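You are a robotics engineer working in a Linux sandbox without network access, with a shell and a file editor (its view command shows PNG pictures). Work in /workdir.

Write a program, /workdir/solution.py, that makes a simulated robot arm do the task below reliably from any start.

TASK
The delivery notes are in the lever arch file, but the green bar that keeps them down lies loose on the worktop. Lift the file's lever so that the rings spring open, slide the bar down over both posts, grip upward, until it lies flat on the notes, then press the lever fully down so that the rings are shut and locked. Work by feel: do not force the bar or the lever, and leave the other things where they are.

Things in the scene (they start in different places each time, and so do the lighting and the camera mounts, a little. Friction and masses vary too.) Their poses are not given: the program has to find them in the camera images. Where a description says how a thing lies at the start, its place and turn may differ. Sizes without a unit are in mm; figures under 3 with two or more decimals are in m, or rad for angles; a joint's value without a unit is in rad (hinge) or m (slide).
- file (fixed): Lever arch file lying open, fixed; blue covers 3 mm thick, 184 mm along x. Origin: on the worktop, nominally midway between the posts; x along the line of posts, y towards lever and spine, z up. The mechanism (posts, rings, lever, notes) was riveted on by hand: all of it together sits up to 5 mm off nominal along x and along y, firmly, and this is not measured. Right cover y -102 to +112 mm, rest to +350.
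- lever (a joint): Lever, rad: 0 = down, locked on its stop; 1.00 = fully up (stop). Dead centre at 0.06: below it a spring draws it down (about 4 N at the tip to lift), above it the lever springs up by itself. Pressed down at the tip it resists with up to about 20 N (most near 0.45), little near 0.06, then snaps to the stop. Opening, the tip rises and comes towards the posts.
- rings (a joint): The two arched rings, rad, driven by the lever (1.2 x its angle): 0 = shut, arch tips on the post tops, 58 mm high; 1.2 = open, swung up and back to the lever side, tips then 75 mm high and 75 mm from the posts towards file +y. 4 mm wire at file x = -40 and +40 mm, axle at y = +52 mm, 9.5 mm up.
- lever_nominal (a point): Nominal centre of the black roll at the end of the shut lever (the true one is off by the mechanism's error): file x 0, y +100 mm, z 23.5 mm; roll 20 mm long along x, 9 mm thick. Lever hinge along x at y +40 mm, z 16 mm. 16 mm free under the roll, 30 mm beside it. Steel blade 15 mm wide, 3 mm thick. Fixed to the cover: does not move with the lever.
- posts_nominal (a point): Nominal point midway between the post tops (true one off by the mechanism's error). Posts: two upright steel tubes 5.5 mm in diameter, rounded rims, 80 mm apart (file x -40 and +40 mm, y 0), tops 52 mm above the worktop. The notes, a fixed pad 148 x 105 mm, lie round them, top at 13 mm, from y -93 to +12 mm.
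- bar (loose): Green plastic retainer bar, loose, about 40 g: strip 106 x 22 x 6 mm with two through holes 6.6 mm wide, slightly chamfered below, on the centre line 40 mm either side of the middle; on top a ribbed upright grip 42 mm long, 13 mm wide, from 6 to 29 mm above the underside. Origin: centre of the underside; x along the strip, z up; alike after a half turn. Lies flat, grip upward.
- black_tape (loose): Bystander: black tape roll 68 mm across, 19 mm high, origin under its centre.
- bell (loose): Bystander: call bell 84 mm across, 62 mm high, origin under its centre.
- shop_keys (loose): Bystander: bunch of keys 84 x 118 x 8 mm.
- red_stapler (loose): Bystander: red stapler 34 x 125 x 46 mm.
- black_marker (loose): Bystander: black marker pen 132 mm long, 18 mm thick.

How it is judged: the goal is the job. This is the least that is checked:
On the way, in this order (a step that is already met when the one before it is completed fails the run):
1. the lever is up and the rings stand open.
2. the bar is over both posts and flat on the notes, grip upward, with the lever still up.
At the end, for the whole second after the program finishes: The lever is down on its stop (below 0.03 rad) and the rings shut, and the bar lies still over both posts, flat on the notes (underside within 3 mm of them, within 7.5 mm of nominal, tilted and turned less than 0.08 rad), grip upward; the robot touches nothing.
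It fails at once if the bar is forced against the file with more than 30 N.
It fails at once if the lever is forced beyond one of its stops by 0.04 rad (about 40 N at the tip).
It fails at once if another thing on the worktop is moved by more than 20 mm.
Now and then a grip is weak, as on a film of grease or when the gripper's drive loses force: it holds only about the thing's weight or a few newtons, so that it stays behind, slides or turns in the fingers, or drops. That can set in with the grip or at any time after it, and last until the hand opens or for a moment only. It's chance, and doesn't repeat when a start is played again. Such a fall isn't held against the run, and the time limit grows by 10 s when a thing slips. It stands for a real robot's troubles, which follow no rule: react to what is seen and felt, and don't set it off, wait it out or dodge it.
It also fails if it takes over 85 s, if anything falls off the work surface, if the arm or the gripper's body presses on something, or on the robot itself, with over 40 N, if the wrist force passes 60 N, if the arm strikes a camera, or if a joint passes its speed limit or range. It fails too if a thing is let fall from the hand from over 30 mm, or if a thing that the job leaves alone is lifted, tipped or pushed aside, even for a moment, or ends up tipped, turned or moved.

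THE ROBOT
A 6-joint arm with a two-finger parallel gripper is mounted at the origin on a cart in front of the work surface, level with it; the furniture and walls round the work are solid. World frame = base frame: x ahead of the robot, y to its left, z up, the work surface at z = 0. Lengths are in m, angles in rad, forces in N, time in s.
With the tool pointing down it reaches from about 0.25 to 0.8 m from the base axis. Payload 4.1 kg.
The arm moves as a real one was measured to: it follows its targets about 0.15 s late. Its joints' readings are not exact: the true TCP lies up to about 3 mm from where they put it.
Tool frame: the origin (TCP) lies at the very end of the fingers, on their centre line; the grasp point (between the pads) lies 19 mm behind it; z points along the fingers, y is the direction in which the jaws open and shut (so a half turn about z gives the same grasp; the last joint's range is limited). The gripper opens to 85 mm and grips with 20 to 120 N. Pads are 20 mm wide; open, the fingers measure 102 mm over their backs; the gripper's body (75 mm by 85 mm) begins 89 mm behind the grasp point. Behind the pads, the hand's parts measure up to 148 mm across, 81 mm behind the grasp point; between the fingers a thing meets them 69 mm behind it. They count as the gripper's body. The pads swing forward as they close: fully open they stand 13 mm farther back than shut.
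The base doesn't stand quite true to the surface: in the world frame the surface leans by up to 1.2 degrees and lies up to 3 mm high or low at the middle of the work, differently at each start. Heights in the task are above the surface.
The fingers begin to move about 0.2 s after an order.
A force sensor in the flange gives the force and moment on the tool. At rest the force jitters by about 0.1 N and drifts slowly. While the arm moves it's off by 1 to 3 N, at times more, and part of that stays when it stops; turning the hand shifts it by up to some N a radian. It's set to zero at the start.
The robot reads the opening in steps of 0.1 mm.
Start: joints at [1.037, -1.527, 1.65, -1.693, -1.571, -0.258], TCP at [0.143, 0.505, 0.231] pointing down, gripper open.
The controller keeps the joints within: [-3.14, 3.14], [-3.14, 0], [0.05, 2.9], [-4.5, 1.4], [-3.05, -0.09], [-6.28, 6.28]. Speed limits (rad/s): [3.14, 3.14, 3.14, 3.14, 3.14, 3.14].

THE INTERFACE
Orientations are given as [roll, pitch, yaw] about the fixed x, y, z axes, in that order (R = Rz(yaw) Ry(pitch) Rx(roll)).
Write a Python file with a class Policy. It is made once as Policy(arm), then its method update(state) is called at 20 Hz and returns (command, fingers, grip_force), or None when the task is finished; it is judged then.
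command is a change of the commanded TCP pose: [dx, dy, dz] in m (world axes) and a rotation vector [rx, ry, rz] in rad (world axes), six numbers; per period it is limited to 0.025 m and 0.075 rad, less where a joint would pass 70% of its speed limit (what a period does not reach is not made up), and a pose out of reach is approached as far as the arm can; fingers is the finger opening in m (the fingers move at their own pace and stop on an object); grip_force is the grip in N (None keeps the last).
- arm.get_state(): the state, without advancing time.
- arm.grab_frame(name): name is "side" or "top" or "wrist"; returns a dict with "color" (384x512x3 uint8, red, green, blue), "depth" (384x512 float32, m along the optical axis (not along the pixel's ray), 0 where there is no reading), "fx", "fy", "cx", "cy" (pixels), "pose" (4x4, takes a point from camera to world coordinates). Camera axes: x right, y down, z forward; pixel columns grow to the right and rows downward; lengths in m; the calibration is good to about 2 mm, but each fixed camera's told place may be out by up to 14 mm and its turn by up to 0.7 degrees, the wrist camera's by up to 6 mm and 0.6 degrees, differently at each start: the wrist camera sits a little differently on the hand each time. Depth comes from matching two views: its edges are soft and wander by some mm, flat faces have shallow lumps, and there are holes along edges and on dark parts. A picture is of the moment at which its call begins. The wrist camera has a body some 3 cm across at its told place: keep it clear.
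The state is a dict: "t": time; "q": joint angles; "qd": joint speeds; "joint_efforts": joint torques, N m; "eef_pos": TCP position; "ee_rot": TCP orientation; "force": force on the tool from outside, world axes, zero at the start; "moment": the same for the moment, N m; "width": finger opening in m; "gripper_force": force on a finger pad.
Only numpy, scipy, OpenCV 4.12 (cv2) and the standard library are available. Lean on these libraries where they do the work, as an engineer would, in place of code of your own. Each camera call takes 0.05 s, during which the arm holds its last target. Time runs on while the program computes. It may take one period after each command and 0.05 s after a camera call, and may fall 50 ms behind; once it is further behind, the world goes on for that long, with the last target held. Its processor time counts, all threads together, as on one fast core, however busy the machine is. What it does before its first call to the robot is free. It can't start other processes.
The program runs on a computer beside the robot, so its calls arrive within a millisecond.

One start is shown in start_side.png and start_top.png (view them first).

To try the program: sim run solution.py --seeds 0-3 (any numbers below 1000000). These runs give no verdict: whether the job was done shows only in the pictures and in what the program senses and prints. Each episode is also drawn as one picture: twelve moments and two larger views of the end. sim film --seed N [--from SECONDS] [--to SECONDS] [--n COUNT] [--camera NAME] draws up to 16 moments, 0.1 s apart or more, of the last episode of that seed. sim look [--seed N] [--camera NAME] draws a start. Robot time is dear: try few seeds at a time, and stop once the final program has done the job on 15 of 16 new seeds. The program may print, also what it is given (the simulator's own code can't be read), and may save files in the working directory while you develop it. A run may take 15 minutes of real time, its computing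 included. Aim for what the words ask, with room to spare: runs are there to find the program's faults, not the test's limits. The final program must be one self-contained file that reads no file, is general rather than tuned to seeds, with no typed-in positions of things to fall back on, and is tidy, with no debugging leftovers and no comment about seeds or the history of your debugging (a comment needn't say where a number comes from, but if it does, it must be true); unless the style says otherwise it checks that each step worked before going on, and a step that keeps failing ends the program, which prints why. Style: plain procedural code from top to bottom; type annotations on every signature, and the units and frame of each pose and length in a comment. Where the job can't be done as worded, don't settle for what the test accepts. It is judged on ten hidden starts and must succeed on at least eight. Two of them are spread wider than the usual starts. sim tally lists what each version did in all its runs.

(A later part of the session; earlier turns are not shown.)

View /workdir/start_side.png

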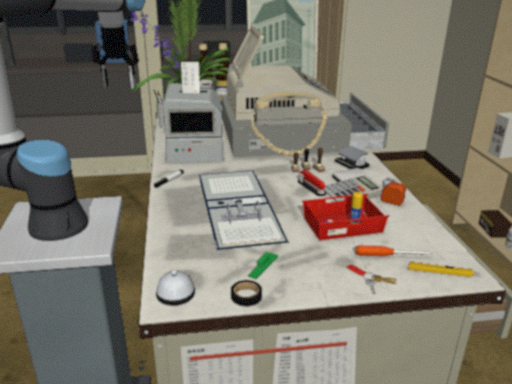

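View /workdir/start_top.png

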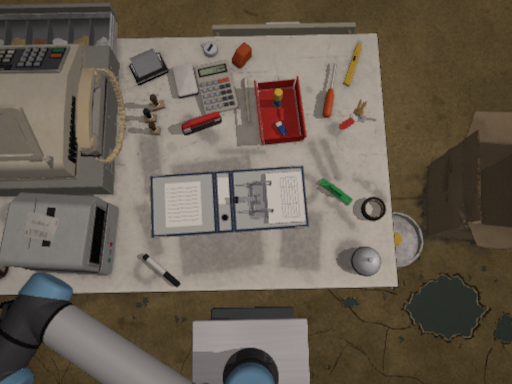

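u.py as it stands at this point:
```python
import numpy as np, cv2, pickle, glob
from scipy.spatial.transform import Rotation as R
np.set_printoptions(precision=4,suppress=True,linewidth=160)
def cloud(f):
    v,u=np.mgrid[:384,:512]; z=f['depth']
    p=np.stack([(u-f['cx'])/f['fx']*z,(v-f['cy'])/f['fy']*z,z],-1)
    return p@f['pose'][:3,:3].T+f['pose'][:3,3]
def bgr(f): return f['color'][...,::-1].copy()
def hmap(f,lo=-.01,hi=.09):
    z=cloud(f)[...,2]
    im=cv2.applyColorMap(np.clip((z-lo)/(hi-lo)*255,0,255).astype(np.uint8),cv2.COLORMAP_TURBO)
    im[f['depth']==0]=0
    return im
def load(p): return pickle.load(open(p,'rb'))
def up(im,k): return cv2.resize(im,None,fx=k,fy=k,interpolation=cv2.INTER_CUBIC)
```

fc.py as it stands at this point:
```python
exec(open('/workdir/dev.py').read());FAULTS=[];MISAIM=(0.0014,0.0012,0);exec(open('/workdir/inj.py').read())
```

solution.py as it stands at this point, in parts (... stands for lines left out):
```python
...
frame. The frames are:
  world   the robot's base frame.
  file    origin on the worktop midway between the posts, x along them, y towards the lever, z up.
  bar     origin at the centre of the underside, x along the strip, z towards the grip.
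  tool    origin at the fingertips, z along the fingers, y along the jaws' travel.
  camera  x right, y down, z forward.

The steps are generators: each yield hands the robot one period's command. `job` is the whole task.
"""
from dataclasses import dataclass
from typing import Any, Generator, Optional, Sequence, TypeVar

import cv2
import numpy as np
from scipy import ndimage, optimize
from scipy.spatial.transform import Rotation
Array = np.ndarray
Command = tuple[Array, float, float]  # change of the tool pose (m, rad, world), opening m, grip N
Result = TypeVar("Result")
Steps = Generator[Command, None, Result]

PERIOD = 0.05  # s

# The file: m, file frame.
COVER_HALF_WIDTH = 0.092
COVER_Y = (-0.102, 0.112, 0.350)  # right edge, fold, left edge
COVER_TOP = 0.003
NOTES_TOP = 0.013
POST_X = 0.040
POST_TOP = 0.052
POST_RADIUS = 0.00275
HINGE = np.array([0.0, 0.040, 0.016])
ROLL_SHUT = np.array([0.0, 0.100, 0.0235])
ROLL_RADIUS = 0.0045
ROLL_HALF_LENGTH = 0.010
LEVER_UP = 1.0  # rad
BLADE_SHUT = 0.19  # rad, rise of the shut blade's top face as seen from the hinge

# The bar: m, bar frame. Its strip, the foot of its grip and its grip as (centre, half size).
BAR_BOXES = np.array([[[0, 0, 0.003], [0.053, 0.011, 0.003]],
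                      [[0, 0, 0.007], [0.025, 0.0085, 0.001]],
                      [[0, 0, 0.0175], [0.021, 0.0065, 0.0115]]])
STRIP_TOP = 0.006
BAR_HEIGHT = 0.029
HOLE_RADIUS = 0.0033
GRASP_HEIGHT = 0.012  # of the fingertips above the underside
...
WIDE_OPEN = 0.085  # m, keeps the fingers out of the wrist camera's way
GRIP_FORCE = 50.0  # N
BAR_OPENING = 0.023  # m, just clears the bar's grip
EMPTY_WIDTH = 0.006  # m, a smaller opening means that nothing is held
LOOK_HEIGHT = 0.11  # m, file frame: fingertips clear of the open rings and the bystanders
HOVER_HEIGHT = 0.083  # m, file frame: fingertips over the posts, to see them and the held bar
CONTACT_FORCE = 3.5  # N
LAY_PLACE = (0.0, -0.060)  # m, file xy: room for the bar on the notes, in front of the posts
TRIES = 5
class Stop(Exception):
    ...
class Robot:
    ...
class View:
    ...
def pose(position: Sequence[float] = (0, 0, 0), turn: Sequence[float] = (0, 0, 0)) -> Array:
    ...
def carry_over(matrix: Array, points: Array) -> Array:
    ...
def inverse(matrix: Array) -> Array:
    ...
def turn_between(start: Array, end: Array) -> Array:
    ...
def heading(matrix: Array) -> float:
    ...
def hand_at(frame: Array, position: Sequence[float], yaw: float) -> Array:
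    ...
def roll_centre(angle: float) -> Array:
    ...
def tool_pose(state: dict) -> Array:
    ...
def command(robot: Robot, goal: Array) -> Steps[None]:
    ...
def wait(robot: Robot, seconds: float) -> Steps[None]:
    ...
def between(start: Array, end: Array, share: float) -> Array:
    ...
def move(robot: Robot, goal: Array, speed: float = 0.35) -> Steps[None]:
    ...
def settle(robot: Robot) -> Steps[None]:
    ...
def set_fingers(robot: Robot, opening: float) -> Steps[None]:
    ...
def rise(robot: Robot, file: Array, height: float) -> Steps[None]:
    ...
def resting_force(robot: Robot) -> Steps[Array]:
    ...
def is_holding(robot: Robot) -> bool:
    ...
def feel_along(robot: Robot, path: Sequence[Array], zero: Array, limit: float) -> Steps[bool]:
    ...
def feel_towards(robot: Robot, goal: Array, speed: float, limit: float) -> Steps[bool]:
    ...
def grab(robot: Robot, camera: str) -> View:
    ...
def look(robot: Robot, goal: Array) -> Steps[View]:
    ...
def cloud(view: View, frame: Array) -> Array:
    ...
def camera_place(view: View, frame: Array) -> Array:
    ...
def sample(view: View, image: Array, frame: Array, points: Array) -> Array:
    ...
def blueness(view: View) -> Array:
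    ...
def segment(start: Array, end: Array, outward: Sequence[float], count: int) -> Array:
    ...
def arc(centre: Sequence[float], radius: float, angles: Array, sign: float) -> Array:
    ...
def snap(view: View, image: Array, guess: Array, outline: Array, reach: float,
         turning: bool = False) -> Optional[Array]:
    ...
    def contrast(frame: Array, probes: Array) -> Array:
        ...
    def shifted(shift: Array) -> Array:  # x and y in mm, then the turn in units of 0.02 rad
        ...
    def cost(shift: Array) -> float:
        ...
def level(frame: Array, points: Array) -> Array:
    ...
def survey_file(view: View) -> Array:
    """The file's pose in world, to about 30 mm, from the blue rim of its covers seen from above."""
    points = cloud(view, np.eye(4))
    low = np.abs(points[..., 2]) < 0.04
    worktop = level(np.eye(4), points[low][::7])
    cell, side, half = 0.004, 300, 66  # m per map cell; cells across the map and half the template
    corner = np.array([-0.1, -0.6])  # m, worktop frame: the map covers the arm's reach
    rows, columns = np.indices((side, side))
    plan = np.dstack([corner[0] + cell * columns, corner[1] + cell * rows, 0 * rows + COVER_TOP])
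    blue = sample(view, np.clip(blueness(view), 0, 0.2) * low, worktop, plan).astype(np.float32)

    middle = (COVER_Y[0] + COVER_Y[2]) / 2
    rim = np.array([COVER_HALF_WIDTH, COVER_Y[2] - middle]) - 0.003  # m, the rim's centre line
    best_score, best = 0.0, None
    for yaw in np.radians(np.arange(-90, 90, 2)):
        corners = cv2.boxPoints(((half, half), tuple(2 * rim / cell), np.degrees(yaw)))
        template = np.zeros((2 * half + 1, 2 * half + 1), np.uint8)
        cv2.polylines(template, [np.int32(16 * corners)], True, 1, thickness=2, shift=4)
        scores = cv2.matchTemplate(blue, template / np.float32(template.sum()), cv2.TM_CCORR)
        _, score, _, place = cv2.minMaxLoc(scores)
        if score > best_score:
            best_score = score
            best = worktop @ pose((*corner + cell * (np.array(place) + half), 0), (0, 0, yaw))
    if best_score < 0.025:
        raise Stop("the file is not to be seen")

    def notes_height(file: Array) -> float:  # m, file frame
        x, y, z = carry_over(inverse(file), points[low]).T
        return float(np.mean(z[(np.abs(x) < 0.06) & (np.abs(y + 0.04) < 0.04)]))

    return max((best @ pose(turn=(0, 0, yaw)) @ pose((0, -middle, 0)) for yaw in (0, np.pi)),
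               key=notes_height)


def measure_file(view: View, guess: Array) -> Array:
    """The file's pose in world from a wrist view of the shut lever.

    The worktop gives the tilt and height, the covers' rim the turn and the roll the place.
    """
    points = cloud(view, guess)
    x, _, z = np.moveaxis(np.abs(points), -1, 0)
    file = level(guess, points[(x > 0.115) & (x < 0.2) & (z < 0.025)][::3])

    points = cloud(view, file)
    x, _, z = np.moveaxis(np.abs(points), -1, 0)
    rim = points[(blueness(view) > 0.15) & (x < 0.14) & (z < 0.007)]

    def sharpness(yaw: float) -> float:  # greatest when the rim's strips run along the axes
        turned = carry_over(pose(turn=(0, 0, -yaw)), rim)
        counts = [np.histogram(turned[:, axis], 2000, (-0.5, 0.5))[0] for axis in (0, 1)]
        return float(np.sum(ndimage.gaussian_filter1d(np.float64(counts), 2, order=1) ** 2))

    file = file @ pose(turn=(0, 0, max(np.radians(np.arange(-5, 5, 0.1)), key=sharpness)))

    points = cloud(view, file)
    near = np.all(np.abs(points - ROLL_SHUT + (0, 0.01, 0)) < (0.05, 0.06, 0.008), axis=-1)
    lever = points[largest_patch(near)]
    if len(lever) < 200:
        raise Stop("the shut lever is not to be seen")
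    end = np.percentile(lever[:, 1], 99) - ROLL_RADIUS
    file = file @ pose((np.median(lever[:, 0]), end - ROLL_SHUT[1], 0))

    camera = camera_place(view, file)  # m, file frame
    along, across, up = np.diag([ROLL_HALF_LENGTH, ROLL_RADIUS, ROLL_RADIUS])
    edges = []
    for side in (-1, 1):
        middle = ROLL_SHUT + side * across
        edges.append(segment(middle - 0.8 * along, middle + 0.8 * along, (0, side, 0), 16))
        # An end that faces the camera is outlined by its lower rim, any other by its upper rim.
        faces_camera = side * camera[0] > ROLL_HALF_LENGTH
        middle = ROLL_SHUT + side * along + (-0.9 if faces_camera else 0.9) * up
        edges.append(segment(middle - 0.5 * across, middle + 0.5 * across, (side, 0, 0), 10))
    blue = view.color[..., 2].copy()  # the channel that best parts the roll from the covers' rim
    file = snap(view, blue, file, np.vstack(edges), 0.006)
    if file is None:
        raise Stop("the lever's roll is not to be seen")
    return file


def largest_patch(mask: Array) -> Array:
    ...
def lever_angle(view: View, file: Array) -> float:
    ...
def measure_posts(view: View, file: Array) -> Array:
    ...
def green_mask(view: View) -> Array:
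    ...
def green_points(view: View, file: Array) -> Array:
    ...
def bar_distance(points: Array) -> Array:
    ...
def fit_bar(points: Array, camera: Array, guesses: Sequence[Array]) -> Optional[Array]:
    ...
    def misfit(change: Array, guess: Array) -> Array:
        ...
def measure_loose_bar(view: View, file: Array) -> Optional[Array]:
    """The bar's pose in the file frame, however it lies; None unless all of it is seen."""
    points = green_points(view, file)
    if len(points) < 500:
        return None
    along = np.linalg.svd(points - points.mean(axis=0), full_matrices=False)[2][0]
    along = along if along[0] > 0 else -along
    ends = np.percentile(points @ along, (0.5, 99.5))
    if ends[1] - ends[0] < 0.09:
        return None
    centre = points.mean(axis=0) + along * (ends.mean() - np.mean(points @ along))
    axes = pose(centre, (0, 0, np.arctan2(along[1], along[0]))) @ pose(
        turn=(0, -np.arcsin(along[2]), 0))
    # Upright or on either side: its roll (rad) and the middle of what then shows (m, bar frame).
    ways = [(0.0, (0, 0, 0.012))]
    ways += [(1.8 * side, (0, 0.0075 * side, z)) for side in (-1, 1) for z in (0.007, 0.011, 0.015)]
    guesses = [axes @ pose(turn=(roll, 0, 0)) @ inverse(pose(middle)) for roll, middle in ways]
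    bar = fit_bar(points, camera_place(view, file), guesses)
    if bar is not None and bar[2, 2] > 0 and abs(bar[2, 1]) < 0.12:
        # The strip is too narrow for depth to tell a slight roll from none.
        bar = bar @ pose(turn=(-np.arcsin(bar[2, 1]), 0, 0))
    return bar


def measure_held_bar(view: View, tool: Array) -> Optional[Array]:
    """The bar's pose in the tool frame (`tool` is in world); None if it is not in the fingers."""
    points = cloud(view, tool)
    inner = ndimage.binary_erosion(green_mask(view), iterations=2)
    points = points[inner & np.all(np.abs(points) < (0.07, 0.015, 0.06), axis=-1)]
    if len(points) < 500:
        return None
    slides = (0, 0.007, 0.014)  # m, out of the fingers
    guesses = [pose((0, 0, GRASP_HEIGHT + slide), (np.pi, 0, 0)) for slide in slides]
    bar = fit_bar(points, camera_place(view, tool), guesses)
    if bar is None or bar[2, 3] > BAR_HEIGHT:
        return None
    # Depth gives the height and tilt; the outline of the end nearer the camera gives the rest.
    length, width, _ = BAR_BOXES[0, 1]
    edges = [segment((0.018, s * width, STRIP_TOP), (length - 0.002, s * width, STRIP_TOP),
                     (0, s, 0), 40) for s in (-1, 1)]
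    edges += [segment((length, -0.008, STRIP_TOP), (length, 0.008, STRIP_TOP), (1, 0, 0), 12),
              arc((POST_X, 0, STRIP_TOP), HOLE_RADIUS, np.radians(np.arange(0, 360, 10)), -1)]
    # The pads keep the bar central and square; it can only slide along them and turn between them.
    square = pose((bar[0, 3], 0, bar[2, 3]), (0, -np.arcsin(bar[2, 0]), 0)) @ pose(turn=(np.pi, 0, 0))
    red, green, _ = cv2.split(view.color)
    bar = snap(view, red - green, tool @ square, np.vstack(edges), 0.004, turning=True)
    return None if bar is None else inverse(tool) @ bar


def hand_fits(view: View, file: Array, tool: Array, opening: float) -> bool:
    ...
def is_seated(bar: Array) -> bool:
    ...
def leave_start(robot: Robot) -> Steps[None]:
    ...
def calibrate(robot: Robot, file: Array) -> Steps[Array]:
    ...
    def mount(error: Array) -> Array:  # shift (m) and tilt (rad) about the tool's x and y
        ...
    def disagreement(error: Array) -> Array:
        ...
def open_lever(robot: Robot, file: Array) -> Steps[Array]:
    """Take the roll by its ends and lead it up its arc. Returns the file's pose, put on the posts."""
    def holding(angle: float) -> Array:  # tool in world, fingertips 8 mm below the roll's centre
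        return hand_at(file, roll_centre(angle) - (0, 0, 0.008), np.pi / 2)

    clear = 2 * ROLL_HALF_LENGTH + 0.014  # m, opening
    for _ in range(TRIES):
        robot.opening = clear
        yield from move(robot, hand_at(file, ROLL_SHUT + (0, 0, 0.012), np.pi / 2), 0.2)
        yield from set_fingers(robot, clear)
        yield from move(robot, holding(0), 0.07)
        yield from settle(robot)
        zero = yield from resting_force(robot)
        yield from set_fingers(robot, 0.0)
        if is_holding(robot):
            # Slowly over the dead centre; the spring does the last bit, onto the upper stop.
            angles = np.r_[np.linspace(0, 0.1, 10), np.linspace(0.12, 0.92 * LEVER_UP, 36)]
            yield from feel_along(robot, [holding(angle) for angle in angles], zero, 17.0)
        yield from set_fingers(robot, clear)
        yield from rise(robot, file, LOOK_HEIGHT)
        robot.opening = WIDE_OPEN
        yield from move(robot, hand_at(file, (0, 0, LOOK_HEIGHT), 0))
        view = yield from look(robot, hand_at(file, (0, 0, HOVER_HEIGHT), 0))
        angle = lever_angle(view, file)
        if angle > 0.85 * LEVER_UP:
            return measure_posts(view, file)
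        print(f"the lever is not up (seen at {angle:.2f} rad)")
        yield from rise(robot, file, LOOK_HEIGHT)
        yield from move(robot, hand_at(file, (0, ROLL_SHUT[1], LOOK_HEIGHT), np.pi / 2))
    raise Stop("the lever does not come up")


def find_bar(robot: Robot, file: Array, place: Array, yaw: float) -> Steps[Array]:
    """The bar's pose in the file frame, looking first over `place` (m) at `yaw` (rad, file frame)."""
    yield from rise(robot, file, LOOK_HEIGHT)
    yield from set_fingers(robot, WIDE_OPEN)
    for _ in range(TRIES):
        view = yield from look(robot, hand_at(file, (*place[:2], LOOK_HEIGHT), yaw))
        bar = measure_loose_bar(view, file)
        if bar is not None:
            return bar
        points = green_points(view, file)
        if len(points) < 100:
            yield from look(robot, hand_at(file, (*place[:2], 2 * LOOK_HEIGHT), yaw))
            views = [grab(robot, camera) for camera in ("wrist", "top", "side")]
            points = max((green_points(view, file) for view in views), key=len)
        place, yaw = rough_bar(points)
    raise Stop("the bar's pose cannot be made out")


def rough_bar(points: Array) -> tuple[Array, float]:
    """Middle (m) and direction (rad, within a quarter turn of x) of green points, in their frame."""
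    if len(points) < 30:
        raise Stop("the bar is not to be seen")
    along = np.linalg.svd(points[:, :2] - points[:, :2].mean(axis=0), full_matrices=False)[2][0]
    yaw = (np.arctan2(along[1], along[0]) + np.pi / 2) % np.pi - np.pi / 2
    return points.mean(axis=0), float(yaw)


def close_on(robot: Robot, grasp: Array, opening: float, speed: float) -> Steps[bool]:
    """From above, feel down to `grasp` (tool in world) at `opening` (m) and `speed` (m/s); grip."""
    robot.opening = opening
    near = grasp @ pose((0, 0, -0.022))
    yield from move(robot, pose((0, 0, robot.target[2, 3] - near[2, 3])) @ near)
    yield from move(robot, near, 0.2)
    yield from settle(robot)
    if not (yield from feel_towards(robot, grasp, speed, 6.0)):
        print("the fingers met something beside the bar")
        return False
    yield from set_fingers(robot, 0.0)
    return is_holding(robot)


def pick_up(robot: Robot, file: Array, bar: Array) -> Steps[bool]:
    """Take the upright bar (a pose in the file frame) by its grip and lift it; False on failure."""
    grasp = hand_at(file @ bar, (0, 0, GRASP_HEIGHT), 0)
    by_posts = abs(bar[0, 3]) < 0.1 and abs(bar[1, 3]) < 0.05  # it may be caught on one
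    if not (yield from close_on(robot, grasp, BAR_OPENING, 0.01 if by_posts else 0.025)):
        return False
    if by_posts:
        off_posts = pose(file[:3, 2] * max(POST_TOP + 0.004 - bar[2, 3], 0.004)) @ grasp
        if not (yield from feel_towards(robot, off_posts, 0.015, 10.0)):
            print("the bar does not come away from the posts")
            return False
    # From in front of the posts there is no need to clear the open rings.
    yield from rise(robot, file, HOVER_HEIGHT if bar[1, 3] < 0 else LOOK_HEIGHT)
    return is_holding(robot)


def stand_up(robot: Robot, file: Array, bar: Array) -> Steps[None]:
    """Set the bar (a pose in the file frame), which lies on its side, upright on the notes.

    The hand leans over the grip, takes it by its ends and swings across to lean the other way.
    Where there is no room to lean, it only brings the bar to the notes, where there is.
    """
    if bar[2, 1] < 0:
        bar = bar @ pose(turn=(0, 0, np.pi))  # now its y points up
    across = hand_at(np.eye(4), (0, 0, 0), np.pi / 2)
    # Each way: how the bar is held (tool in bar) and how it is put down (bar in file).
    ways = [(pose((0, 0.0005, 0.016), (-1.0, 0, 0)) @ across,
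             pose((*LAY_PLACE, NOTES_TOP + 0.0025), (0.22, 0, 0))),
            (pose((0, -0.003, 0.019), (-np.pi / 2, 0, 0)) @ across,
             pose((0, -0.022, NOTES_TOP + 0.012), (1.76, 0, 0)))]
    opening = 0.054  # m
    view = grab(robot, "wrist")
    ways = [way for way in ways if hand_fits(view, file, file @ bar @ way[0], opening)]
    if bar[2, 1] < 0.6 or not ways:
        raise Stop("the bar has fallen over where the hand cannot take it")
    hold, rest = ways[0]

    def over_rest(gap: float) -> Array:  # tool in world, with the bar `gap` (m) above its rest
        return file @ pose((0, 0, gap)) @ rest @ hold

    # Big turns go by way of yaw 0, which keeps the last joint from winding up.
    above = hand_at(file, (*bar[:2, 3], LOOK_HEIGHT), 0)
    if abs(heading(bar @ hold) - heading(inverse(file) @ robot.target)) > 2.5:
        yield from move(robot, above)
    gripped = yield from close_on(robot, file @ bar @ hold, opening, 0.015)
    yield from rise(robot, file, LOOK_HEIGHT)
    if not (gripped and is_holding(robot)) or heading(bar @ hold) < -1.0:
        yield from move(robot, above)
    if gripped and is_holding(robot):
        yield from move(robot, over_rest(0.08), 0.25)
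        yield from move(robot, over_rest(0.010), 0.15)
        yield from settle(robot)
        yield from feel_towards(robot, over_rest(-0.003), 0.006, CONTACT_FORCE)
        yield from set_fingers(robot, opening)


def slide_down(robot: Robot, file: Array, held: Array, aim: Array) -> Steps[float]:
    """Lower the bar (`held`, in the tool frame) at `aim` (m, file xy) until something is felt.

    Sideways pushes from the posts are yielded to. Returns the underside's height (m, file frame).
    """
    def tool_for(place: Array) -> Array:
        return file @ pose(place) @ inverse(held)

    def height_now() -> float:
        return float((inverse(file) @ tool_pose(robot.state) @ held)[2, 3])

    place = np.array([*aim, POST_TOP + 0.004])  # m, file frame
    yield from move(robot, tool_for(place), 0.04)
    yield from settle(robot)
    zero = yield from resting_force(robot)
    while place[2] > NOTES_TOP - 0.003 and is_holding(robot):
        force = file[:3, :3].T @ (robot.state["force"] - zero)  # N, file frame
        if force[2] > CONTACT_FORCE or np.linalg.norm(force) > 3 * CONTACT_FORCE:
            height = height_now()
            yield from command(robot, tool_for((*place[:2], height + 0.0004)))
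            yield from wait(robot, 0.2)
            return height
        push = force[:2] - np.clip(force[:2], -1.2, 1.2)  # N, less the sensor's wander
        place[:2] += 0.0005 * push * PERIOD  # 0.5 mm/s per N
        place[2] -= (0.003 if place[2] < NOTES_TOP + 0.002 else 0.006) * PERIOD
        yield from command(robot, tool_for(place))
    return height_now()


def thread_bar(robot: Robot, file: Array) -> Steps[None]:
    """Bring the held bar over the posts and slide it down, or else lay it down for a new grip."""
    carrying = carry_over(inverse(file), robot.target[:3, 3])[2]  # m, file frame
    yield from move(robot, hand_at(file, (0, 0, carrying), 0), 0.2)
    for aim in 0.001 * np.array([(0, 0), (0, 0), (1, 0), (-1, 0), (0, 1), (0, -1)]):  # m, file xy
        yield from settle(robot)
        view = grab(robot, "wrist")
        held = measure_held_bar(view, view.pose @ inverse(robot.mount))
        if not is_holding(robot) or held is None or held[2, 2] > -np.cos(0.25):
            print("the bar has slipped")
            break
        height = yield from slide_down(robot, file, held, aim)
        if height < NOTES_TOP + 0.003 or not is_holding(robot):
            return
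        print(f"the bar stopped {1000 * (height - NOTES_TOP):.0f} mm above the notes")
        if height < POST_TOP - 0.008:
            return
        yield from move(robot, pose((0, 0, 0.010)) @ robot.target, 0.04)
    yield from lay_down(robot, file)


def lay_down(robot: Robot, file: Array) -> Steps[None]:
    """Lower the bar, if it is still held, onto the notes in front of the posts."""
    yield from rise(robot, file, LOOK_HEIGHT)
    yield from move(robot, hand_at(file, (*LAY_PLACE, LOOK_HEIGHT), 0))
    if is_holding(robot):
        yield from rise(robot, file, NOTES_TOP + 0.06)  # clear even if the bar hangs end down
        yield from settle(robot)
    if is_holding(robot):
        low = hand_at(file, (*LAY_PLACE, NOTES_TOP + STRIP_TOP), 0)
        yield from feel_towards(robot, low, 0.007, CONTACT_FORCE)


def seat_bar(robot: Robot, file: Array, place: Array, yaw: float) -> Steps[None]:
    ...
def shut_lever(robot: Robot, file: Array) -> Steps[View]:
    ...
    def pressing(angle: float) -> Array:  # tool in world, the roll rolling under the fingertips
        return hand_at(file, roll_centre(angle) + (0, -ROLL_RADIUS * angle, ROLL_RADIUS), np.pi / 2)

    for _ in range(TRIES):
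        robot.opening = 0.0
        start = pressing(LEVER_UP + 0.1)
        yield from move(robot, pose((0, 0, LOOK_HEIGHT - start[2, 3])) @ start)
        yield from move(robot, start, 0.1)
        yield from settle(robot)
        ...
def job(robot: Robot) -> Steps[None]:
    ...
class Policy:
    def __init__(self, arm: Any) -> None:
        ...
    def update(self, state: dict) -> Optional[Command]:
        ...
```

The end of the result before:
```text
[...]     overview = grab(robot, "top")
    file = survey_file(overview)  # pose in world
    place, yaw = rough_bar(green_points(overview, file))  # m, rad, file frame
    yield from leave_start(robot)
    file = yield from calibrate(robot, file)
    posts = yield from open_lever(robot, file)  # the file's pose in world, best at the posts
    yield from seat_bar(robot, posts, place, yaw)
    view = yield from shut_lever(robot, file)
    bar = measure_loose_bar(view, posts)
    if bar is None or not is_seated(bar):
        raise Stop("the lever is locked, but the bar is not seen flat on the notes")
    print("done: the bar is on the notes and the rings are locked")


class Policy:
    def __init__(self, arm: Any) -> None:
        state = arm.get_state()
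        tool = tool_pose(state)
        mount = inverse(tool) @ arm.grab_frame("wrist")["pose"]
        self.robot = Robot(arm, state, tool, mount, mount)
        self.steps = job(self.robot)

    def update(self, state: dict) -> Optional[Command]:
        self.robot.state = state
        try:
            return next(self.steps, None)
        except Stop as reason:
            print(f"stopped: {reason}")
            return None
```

```bash
cd /workdir; python3 - <<'E'
s=open('solution.py').read()
def rep(a,b):
    global s
    assert s.count(a)==1,a
    s=s.replace(a,b)
rep('''        if height < POST_TOP - 0.008:
            return
        yield from move(robot, pose((0, 0, 0.010)) @ robot.target, 0.04)
''','''        if not (yield from lift_off_posts(robot, file, height)):
            return
        yield from rise(robot, file, HOVER_HEIGHT)
''')
rep('''    if by_posts:
        off_posts = pose(file[:3, 2] * max(POST_TOP + 0.004 - bar[2, 3], 0.004)) @ grasp
        if not (yield from feel_towards(robot, off_posts, 0.015, 10.0)):
            print("the bar does not come away from the posts")
            return False
''','''    if by_posts and not (yield from lift_off_posts(robot, file, bar[2, 3])):
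        return False
''')
rep('''def pick_up(''','''def lift_off_posts(robot: Robot, file: Array, height: float) -> Steps[bool]:
    """Ease the held bar up past the post tops from `height` (m, file frame); False on failure."""
    lift = max(POST_TOP - height, 0) + 0.003  # m, along the posts
    free = yield from feel_towards(robot, pose(lift * file[:3, 2]) @ robot.target, 0.015, 10.0)
    if not free:
        print("the bar does not come away from the posts")
    return free


def pick_up(''')
rep('''        start = pressing(LEVER_UP + 0.1)
        yield from move(robot, pose((0, 0, LOOK_HEIGHT - start[2, 3])) @ start)
        yield from move(robot, start, 0.1)
''','''        above = (*roll_centre(LEVER_UP)[:2], LOOK_HEIGHT)  # m, file frame
        yield from move(robot, hand_at(file, above, np.pi / 2))
        yield from move(robot, pressing(LEVER_UP + 0.1), 0.1)
''')
rep("BLADE_SHUT = 0.19 ","BLADE_SHUT = 0.182 ")
rep('''    square = pose((bar[0, 3], 0, bar[2, 3]), (0, -np.arcsin(bar[2, 0]), 0)) @ pose(turn=(np.pi, 0, 0))
''','''    pitch = -np.arcsin(bar[2, 0])  # rad, about the tool's y
    square = pose((bar[0, 3], 0, bar[2, 3]), (0, pitch, 0)) @ pose(turn=(np.pi, 0, 0))
''')
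rep('''"""Take the roll by its ends and lead it up its arc. Returns the file's pose, put on the posts."""''','''"""Lead the roll up its arc by its ends. Returns the file's pose in world, put on the posts."""''')
rep('''"""The bar's pose in the file frame, looking first over `place` (m) at `yaw` (rad, file frame)."""''','''"""The bar's pose, looking first over `place` (m) at `yaw` (rad); all in the file frame."""''')
rep('''"""Middle (m) and direction (rad, within a quarter turn of x) of green points, in their frame."""''','''"""Middle (m) and direction (rad, within a quarter turn of x) of points, in their frame."""''')
rep('''The steps are generators:''','''Wherever it is a variable, `file` is the file's pose in world. Masks and limits on points are in m,
in the frame that the points were asked for.

The steps are generators:''')
rep('''    near = grasp @ pose((0, 0, -0.022))
''','''    near = grasp @ pose((0, 0, -0.022))  # tool in world, fingertips just short of the grip
''')
rep('''    grasp = hand_at(file @ bar, (0, 0, GRASP_HEIGHT), 0)
''','''    grasp = hand_at(file @ bar, (0, 0, GRASP_HEIGHT), 0)  # tool in world
''')
rep('''    above = hand_at(file, (*bar[:2, 3], LOOK_HEIGHT), 0)
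''','''    above = hand_at(file, (*bar[:2, 3], LOOK_HEIGHT), 0)  # tool in world
''')
rep('''NOTES_TOP + STRIP_TOP), 0)
''','''NOTES_TOP + STRIP_TOP), 0)  # tool in world
''')
rep('''    def tool_for(place: Array) -> Array:
''','''    def tool_for(place: Array) -> Array:  # tool in world, by the bar's place (m, file frame)
''')
rep('''    def height_now() -> float:
''','''    def height_now() -> float:  # m, file frame
''')
rep('''        held = measure_held_bar(view, view.pose @ inverse(robot.mount))
''','''        held = measure_held_bar(view, view.pose @ inverse(robot.mount))  # bar in tool
''')
rep('''    axes = pose(centre, (0, 0, np.arctan2(along[1], along[0]))) @ pose(
        turn=(0, -np.arcsin(along[2]), 0))
''','''    yaw, pitch = np.arctan2(along[1], along[0]), -np.arcsin(along[2])  # rad, file frame
    axes = pose(centre, (0, 0, yaw)) @ pose(turn=(0, pitch, 0))  # in file, x along the bar
''')
rep('''    worktop = level(np.eye(4), points[low][::7])
''','''    worktop = level(np.eye(4), points[low][::7])  # pose in world
''')
rep('''    middle = (COVER_Y[0] + COVER_Y[2]) / 2
    rim = np.array([COVER_HALF_WIDTH, COVER_Y[2] - middle])''','''    middle = np.mean(COVER_Y)  # m, file y
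    rim = np.array([COVER_HALF_WIDTH, COVER_Y[1] - middle])''')
rep("COVER_Y = (-0.102, 0.112, 0.350)  # right edge, fold, left edge","COVER_Y = (-0.102, 0.350)  # the covers' two outer edges")
rep('''    end = np.percentile(lever[:, 1], 99) - ROLL_RADIUS
''','''    end = np.percentile(lever[:, 1], 99) - ROLL_RADIUS  # m, file y of the roll's axis
''')
rep('''    across = hand_at(np.eye(4), (0, 0, 0), np.pi / 2)
''','''    across = hand_at(np.eye(4), (0, 0, 0), np.pi / 2)  # tool in bar, jaws along the strip
''')
open('solution.py','w').write(s)
E
awk 'length>100{print FNR": "length}' solution.py
python3 - <<'E'
from u import *
mx=[];mz=[]
for p in sorted(glob.glob('d/run_*')):
    sh,log,F=load(p); Fi=np.linalg.inv(F)
    for name in('calibrate','slide_down','pick_up'):
        L=[l for l in log if l['step']==name]; z=np.array([(Fi@l['cmd'][:,3])[2] for l in L]); f=np.array([l['force'] for l in L])
        if len(L)<5: continue
        dz=np.r_[0,np.diff(z)]; lo,hi={'calibrate':(-.00037,-.0003),'slide_down':(-.00031,-.00029),'pick_up':(-.00126,-.0011)}[name]
        k=np.where((dz>lo)&(dz<hi))[0]
        if len(k)<10: continue
        runs=np.split(k,np.where(np.diff(k)>1)[0]+1); k=max(runs,key=len)
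        if len(k)<10: continue
        d=f[k[:-4]]-f[k[0]-3:k[0]].mean(0); mx.append((name,round(np.linalg.norm(d,axis=1).max(),1)))
for n in('calibrate','slide_down','pick_up'): print(n,[float(b) for a,b in mx if a==n])
E
sim run solution.py --seeds 100-103
```

```text
calibrate [0.8, 0.8, 0.9, 0.8, 0.6, 0.7, 0.8, 0.7, 0.7, 0.7, 1.1, 0.7, 0.6, 0.7]
slide_down [1.1, 1.1, 1.6, 2.7, 1.0, 1.7, 1.2, 0.8, 1.0, 1.4, 1.4]
pick_up [0.7, 0.9, 0.7, 0.9, 1.0, 0.7, 0.7, 0.7, 1.0, 0.8, 0.9, 0.7, 0.8, 0.9]
seed 100: ran (45.53 s, 0.58 s of it while the program computed)
  peaks (forces smoothed over 0.04 s; joint_speed as a share of its limit): {'wrist_N': 11.1, 'joint_speed': 0.48}
  printed:
    done: the bar is on the notes and the rings are locked
seed 101: ran (46.16 s, 0.66 s of it while the program computed)
  peaks (forces smoothed over 0.04 s; joint_speed as a share of its limit): {'wrist_N': 11.09, 'joint_speed': 0.42}
  printed:
    done: the bar is on the notes and the rings are locked
seed 102: ran (44.73 s, 0.57 s of it while the program computed)
  peaks (forces smoothed over 0.04 s; joint_speed as a share of its limit): {'wrist_N': 11.01, 'joint_speed': 0.42}
  printed:
    done: the bar is on the notes and the rings are locked
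seed 103: ran (46.77 s, 0.67 s of it while the program computed)
  peaks (forces smoothed over 0.04 s; joint_speed as a share of its limit): {'wrist_N': 12.09, 'joint_speed': 0.46}
  printed:
    done: the bar is on the notes and the rings are locked
seed 100 drawn, picture: /workdir/pics/film_31_100.png
seed 101 drawn, picture: /workdir/pics/film_31_101.png
seed 102 drawn, picture: /workdir/pics/film_31_102.png
seed 103 drawn, picture: /workdir/pics/film_31_103.png
4 run
```

```bash
cd /workdir; mk(){ echo "exec(open('/workdir/dev.py').read());FAULTS=$2;MISAIM=$3;exec(open('/workdir/inj.py').read())" > $1.py; }
mk fg "[('thread_bar',1,0.0,0.25,.018)]" None; mk fc "[]" "(0.002,0,0)"
sim run fg.py --seeds 0; sim run fc.py --seeds 13
```

```text
seed 0: ran (85.82 s, 1.07 s of it while the program computed)
  peaks (forces smoothed over 0.04 s; joint_speed as a share of its limit): {'wrist_N': 11.09, 'joint_speed': 0.45}
  printed:
      [0.9-8.9] calibrate [ 2.85 -2.68  1.01][-0.47  0.13 -0.  ]
      [16.6] lever_angle 0.998
      [16.6] measure_posts [-1.14  0.05  0.  ][ 0.    0.   -0.05]
      [8.9-16.6] open_lever 
      [19.0] measure_loose_bar [ 227.97 -199.22   -0.5 ][  0.    -0.1  -19.79]
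      [19.0-22.7] pick_up True
      [25.2] measure_held_bar None
    the bar has slipped
      [25.2-26.0] lay_down 
      [22.7-26.0] thread_bar 
      [27.9] measure_loose_bar None
      [30.6] measure_loose_bar [ 228.56 -174.1    11.49][-103.68   -0.26  -21.45]
    the bar is not on the posts yet
    the bar has fallen over
      [30.6] hand_fits False
      [30.6] hand_fits True
      [30.6-44.1] stand_up 
      [46.1] measure_loose_bar [ -0.58 -23.48  24.51][103.4    0.01   0.35]
    the bar is not on the posts yet
    the bar has fallen over
      [46.1] hand_fits True
      [46.1] hand_fits True
      [46.1-56.0] stand_up 
      [58.4] measure_loose_bar [ -0.52 -61.37  12.45][ 0.   -0.06  0.27]
    the bar is not on the posts yet
      [58.4-63.3] pick_up True
      [64.1] measure_held_bar [ 0.41 -0.02 12.32][-180.     -0.39   -0.25]
      [64.1-73.2] slide_down 12.62
      [63.3-73.2] thread_bar 
      [75.4] measure_loose_bar [-0.49 -0.21 12.8 ][ 0.   -0.05  0.32]
      [84.3] lever_angle -0.002
      [75.4-84.3] shut_lever 
      [84.3] measure_loose_bar [-0.62 -0.46 13.05][ 0.    0.04 -0.3 ]
    done: the bar is on the notes and the rings are locked
      log 246359
seed 0 drawn, picture: /workdir/pics/film_32_0.png
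1 run
seed 13: ran (56.37 s, 0.92 s of it while the program computed)
  peaks (forces smoothed over 0.04 s; joint_speed as a share of its limit): {'wrist_N': 11.67, 'joint_speed': 0.53}
  printed:
      [0.9-9.1] calibrate [-0.34 -4.31  0.67][ 0.3  -0.31 -0.  ]
      [16.8] lever_angle 1.0
      [16.8] measure_posts [-0.41  0.1   0.  ][ 0.    0.   -0.02]
      [9.1-16.8] open_lever 
      [19.0] measure_loose_bar [  38.82 -201.51   -0.93][ 0.   -0.04 55.76]
      [19.0-22.7] pick_up True
      [24.6] measure_held_bar [ 1.52  0.04 12.15][-180.     -0.2    -0.06]
      [24.6-26.7] slide_down 51.6
    the bar stopped 39 mm above the notes
      [27.9] measure_held_bar [ 1.56  0.03 12.14][-180.     -0.23   -0.04]
      [27.9-30.1] slide_down 51.6
    the bar stopped 39 mm above the notes
      [31.3] measure_held_bar [ 1.59  0.04 12.07][-180.     -0.17   -0.07]
      [31.3-33.4] slide_down 51.82
    the bar stopped 39 mm above the notes
      [34.6] measure_held_bar [ 1.61  0.03 12.17][-180.     -0.07   -0.05]
      [34.6-43.7] slide_down 12.78
      [22.7-43.7] thread_bar 
      [45.8] measure_loose_bar [-2.24 -0.15 12.85][-0.   -0.01  0.2 ]
      [54.8] lever_angle 0.0
      [45.8-54.8] shut_lever 
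      [54.8] measure_loose_bar [-2.02 -0.48 13.08][ 0.   -0.13  0.15]
    done: the bar is on the notes and the rings are locked
      log 255922
seed 13 drawn, picture: /workdir/pics/film_33_13.png
1 run
```

```bash
cd /workdir; sim run solution.py --seeds 104-109 | grep -v "^  printed"; sim run solution.py --seeds 110-115 | grep -v "^  printed"
```

```text
seed 104: ran (46.77 s, 0.67 s of it while the program computed)
  peaks (forces smoothed over 0.04 s; joint_speed as a share of its limit): {'wrist_N': 11.1, 'joint_speed': 0.57}
    done: the bar is on the notes and the rings are locked
seed 105: ran (46.93 s, 0.62 s of it while the program computed)
  peaks (forces smoothed over 0.04 s; joint_speed as a share of its limit): {'wrist_N': 11.1, 'joint_speed': 0.55}
    done: the bar is on the notes and the rings are locked
seed 106: ran (51.72 s, 0.82 s of it while the program computed)
  peaks (forces smoothed over 0.04 s; joint_speed as a share of its limit): {'wrist_N': 11.51, 'joint_speed': 0.41}
    the bar is not on the posts yet
    done: the bar is on the notes and the rings are locked
seed 107: ran (45.78 s, 0.68 s of it while the program computed)
  peaks (forces smoothed over 0.04 s; joint_speed as a share of its limit): {'wrist_N': 11.01, 'joint_speed': 0.52}
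    done: the bar is on the notes and the rings are locked
seed 108: ran (44.37 s, 0.62 s of it while the program computed)
  peaks (forces smoothed over 0.04 s; joint_speed as a share of its limit): {'wrist_N': 11.25, 'joint_speed': 0.42}
    done: the bar is on the notes and the rings are locked
seed 109: ran (46.54 s, 0.74 s of it while the program computed)
  peaks (forces smoothed over 0.04 s; joint_speed as a share of its limit): {'wrist_N': 11.37, 'joint_speed': 0.41}
    done: the bar is on the notes and the rings are locked
seed 104 drawn, picture: /workdir/pics/film_39_104.png
seed 105 drawn, picture: /workdir/pics/film_39_105.png
seed 106 drawn, picture: /workdir/pics/film_39_106.png
seed 107 drawn, picture: /workdir/pics/film_39_107.png
seed 108 drawn, picture: /workdir/pics/film_39_108.png
seed 109 drawn, picture: /workdir/pics/film_39_109.png
6 run
seed 110: ran (45.93 s, 0.73 s of it while the program computed)
  peaks (forces smoothed over 0.04 s; joint_speed as a share of its limit): {'wrist_N': 11.09, 'joint_speed': 0.41}
    done: the bar is on the notes and the rings are locked
seed 111: ran (46.82 s, 0.72 s of it while the program computed)
  peaks (forces smoothed over 0.04 s; joint_speed as a share of its limit): {'wrist_N': 10.89, 'joint_speed': 0.41}
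    done: the bar is on the notes and the rings are locked
seed 112: ran (46.17 s, 0.67 s of it while the program computed)
  peaks (forces smoothed over 0.04 s; joint_speed as a share of its limit): {'wrist_N': 11.08, 'joint_speed': 0.63}
    done: the bar is on the notes and the rings are locked
seed 113: ran (45.49 s, 0.59 s of it while the program computed)
  peaks (forces smoothed over 0.04 s; joint_speed as a share of its limit): {'wrist_N': 11.21, 'joint_speed': 0.42}
    done: the bar is on the notes and the rings are locked
seed 114: ran (44.96 s, 0.76 s of it while the program computed)
  peaks (forces smoothed over 0.04 s; joint_speed as a share of its limit): {'wrist_N': 11.23, 'joint_speed': 0.41}
    done: the bar is on the notes and the rings are locked
seed 115: ran (56.86 s, 0.66 s of it while the program computed)
  peaks (forces smoothed over 0.04 s; joint_speed as a share of its limit): {'wrist_N': 11.5, 'joint_speed': 0.52}
    the bar stopped 3 mm above the notes
    done: the bar is on the notes and the rings are locked
seed 110 drawn, picture: /workdir/pics/film_45_110.png
seed 111 drawn, picture: /workdir/pics/film_45_111.png
seed 112 drawn, picture: /workdir/pics/film_45_112.png
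seed 113 drawn, picture: /workdir/pics/film_45_113.png
seed 114 drawn, picture: /workdir/pics/film_45_114.png
seed 115 drawn, picture: /workdir/pics/film_45_115.png
6 run
```

```bash
cd /workdir; python3 -c "
import cv2,numpy as np,glob
ims=[cv2.imread(glob.glob(f'pics/film_*_{s}.png')[0]) for s in range(100,116)]
c=[cv2.resize(np.hstack([i[740:1020,150:450],i[690:970,880:1120]]),None,fx=.9,fy=.9) for i in ims]
cv2.imwrite('m.png',np.vstack([np.hstack(c[k:k+4]) for k in range(0,16,4)]))"; sim film --seed 106 --from 20 --to 29 --n 12 --camera wrist; sim film --seed 115 --from 22 --to 46 --n 12 --camera wrist; sim tally
```

View /workdir/m.png

```text
picture: /workdir/pics/part_3_106.png
picture: /workdir/pics/part_4_115.png
versions 1-2: 4 runs
version 3, ex2.py: 2 runs, on seeds 1,6; peak wrist force 38 N, highest fall 0 mm, largest shift of a thing to be left alone 0 mm
version 4, dev.py: 3 runs, on seeds 0-2; peak wrist force 11 N, highest fall 0 mm, largest shift of a thing to be left alone 0 mm
version 5, dev.py: 6 runs, on seeds 3-8; peak wrist force 11 N, highest fall 0 mm, largest shift of a thing to be left alone 0 mm
version 6, fa.py: 1 runs, on seeds 10; peak wrist force 11 N, highest fall 34 mm, largest shift of a thing to be left alone 0 mm
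version 7, fb.py: 4 runs, on seeds 11-12; peak wrist force 33 N, highest fall 36 mm, largest shift of a thing to be left alone 0 mm
version 8, fc.py: 1 runs, on seeds 13; peak wrist force 11 N, highest fall 0 mm, largest shift of a thing to be left alone 0 mm
version 9, fd.py: 2 runs, on seeds 1,4; peak wrist force 19 N, highest fall 29 mm, largest shift of a thing to be left alone 0 mm
version 10, fe.py: 2 runs, on seeds 0; peak wrist force 10 N, highest fall 42 mm, largest shift of a thing to be left alone 0 mm
version 11, ff.py: 2 runs, on seeds 14; peak wrist force 11 N, highest fall 16 mm, largest shift of a thing to be left alone 0 mm
version 12, solution.py as it stands: 16 runs, on seeds 100-115; peak wrist force 12 N, highest fall 0 mm, largest shift of a thing to be left alone 0 mm
version 13, fg.py: 1 runs, on seeds 0; peak wrist force 11 N, highest fall 42 mm, largest shift of a thing to be left alone 0 mm
version 14, fc.py: 1 runs, on seeds 13; peak wrist force 12 N, highest fall 0 mm, largest shift of a thing to be left alone 0 mm
```

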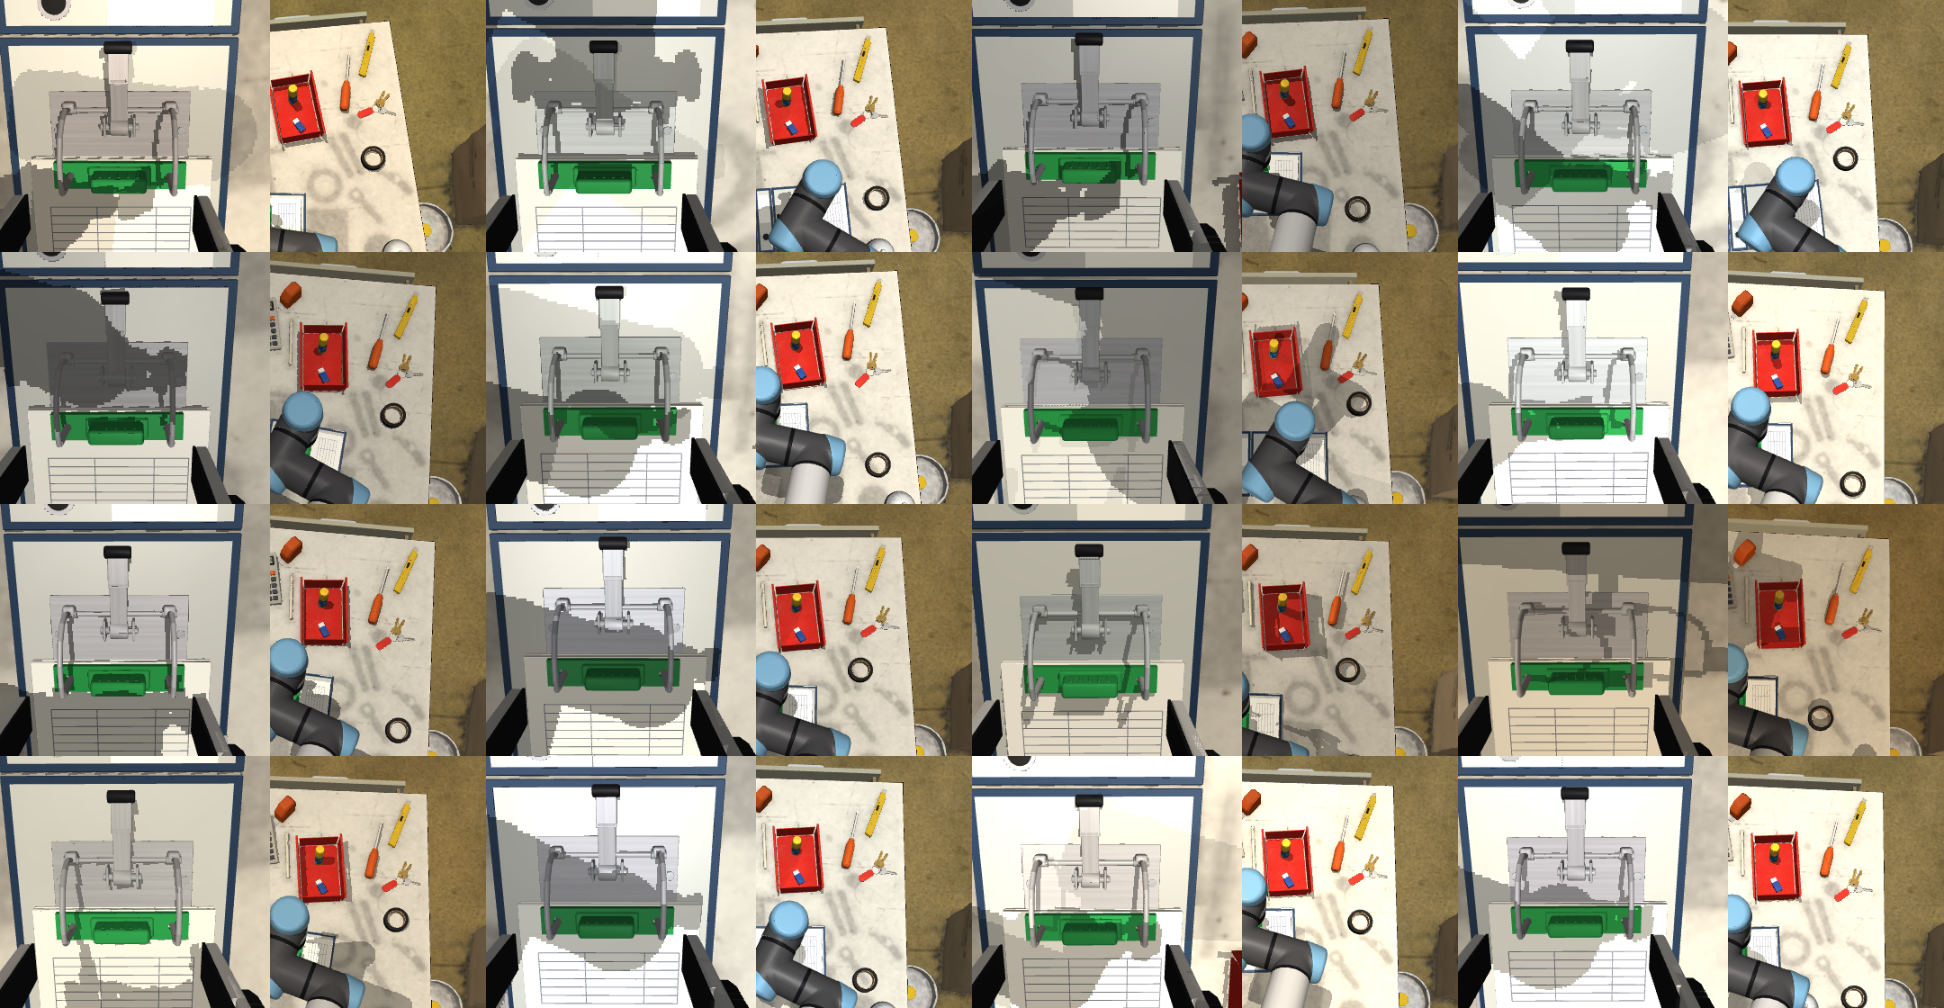

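View /workdir/pics/part_3_106.png

View /workdir/pics/part_4_115.png

```bash
cd /workdir; mkdir -p scratch; mv a?.py t?.py f?.py ex?.py base.py dev.py inj.py lg.py old.py u.py m*.png d scratch/; rm -rf __pycache__; ls; grep -n -i -E "seed|open\(|pickle|debug" solution.py; python3 - <<'E'
import ast
t=ast.parse(open('/workdir/solution.py').read())
print([f.name for f in ast.walk(t) if isinstance(f,ast.FunctionDef) and (f.returns is None or any(a.annotation is None and a.arg!='self' for a in f.args.args))])
E
```

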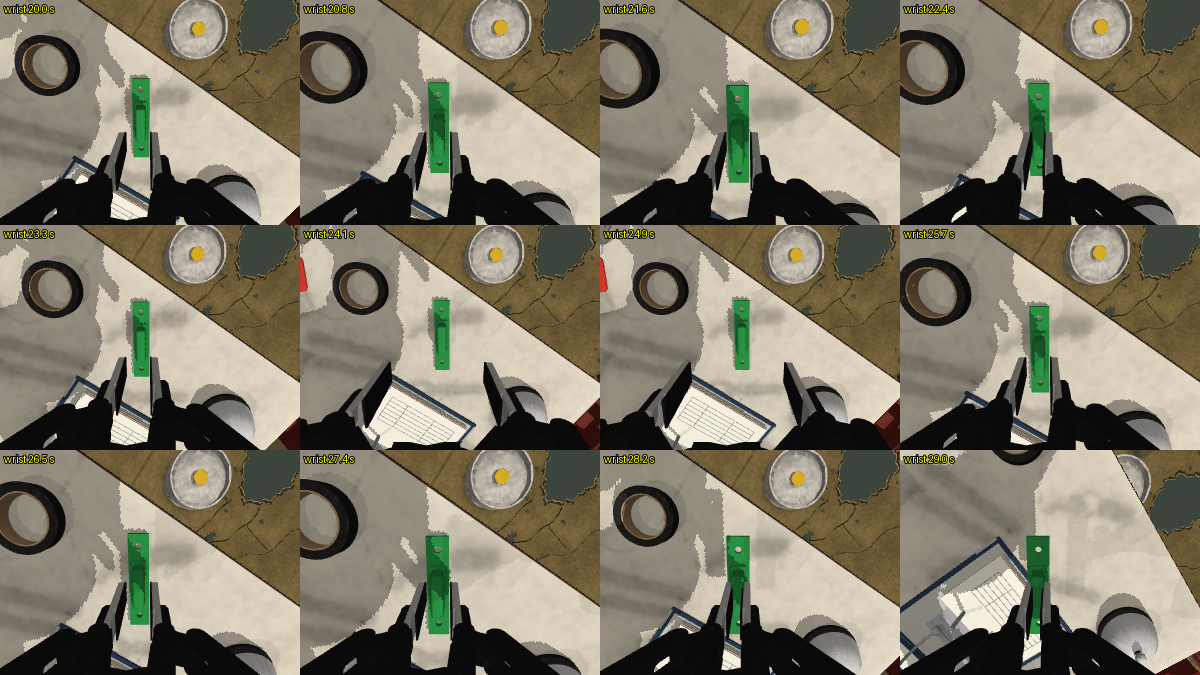

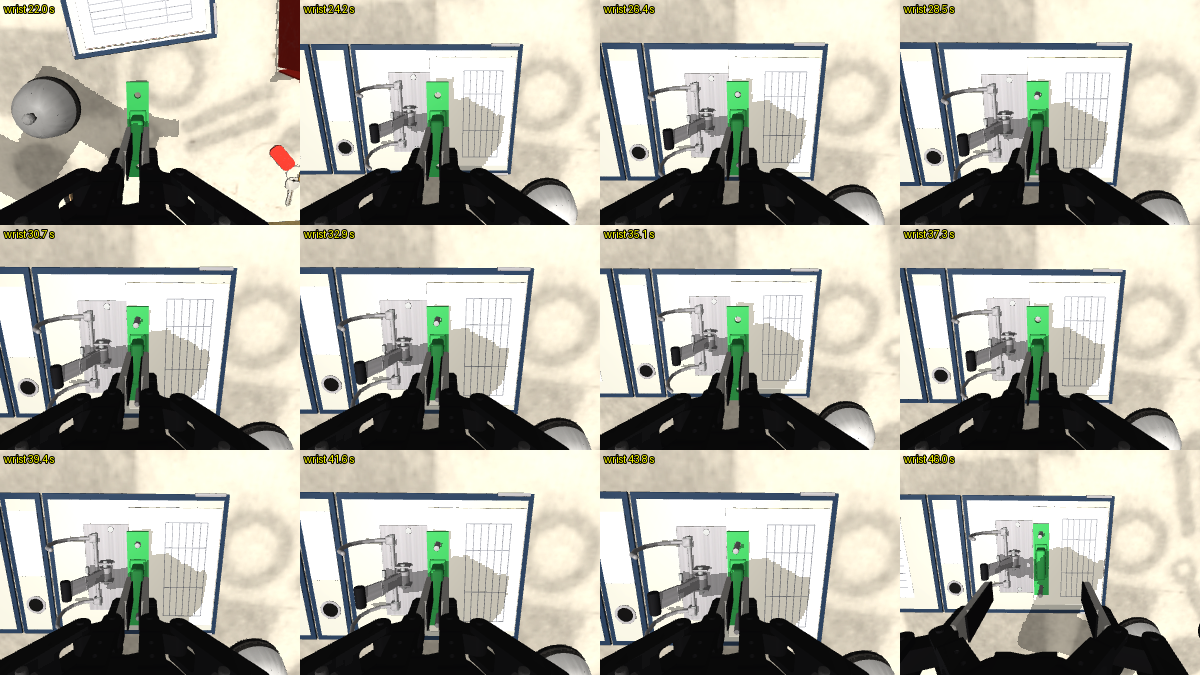

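```text
pics
scratch
solution.py
start_side.png
start_top.png
[]
```

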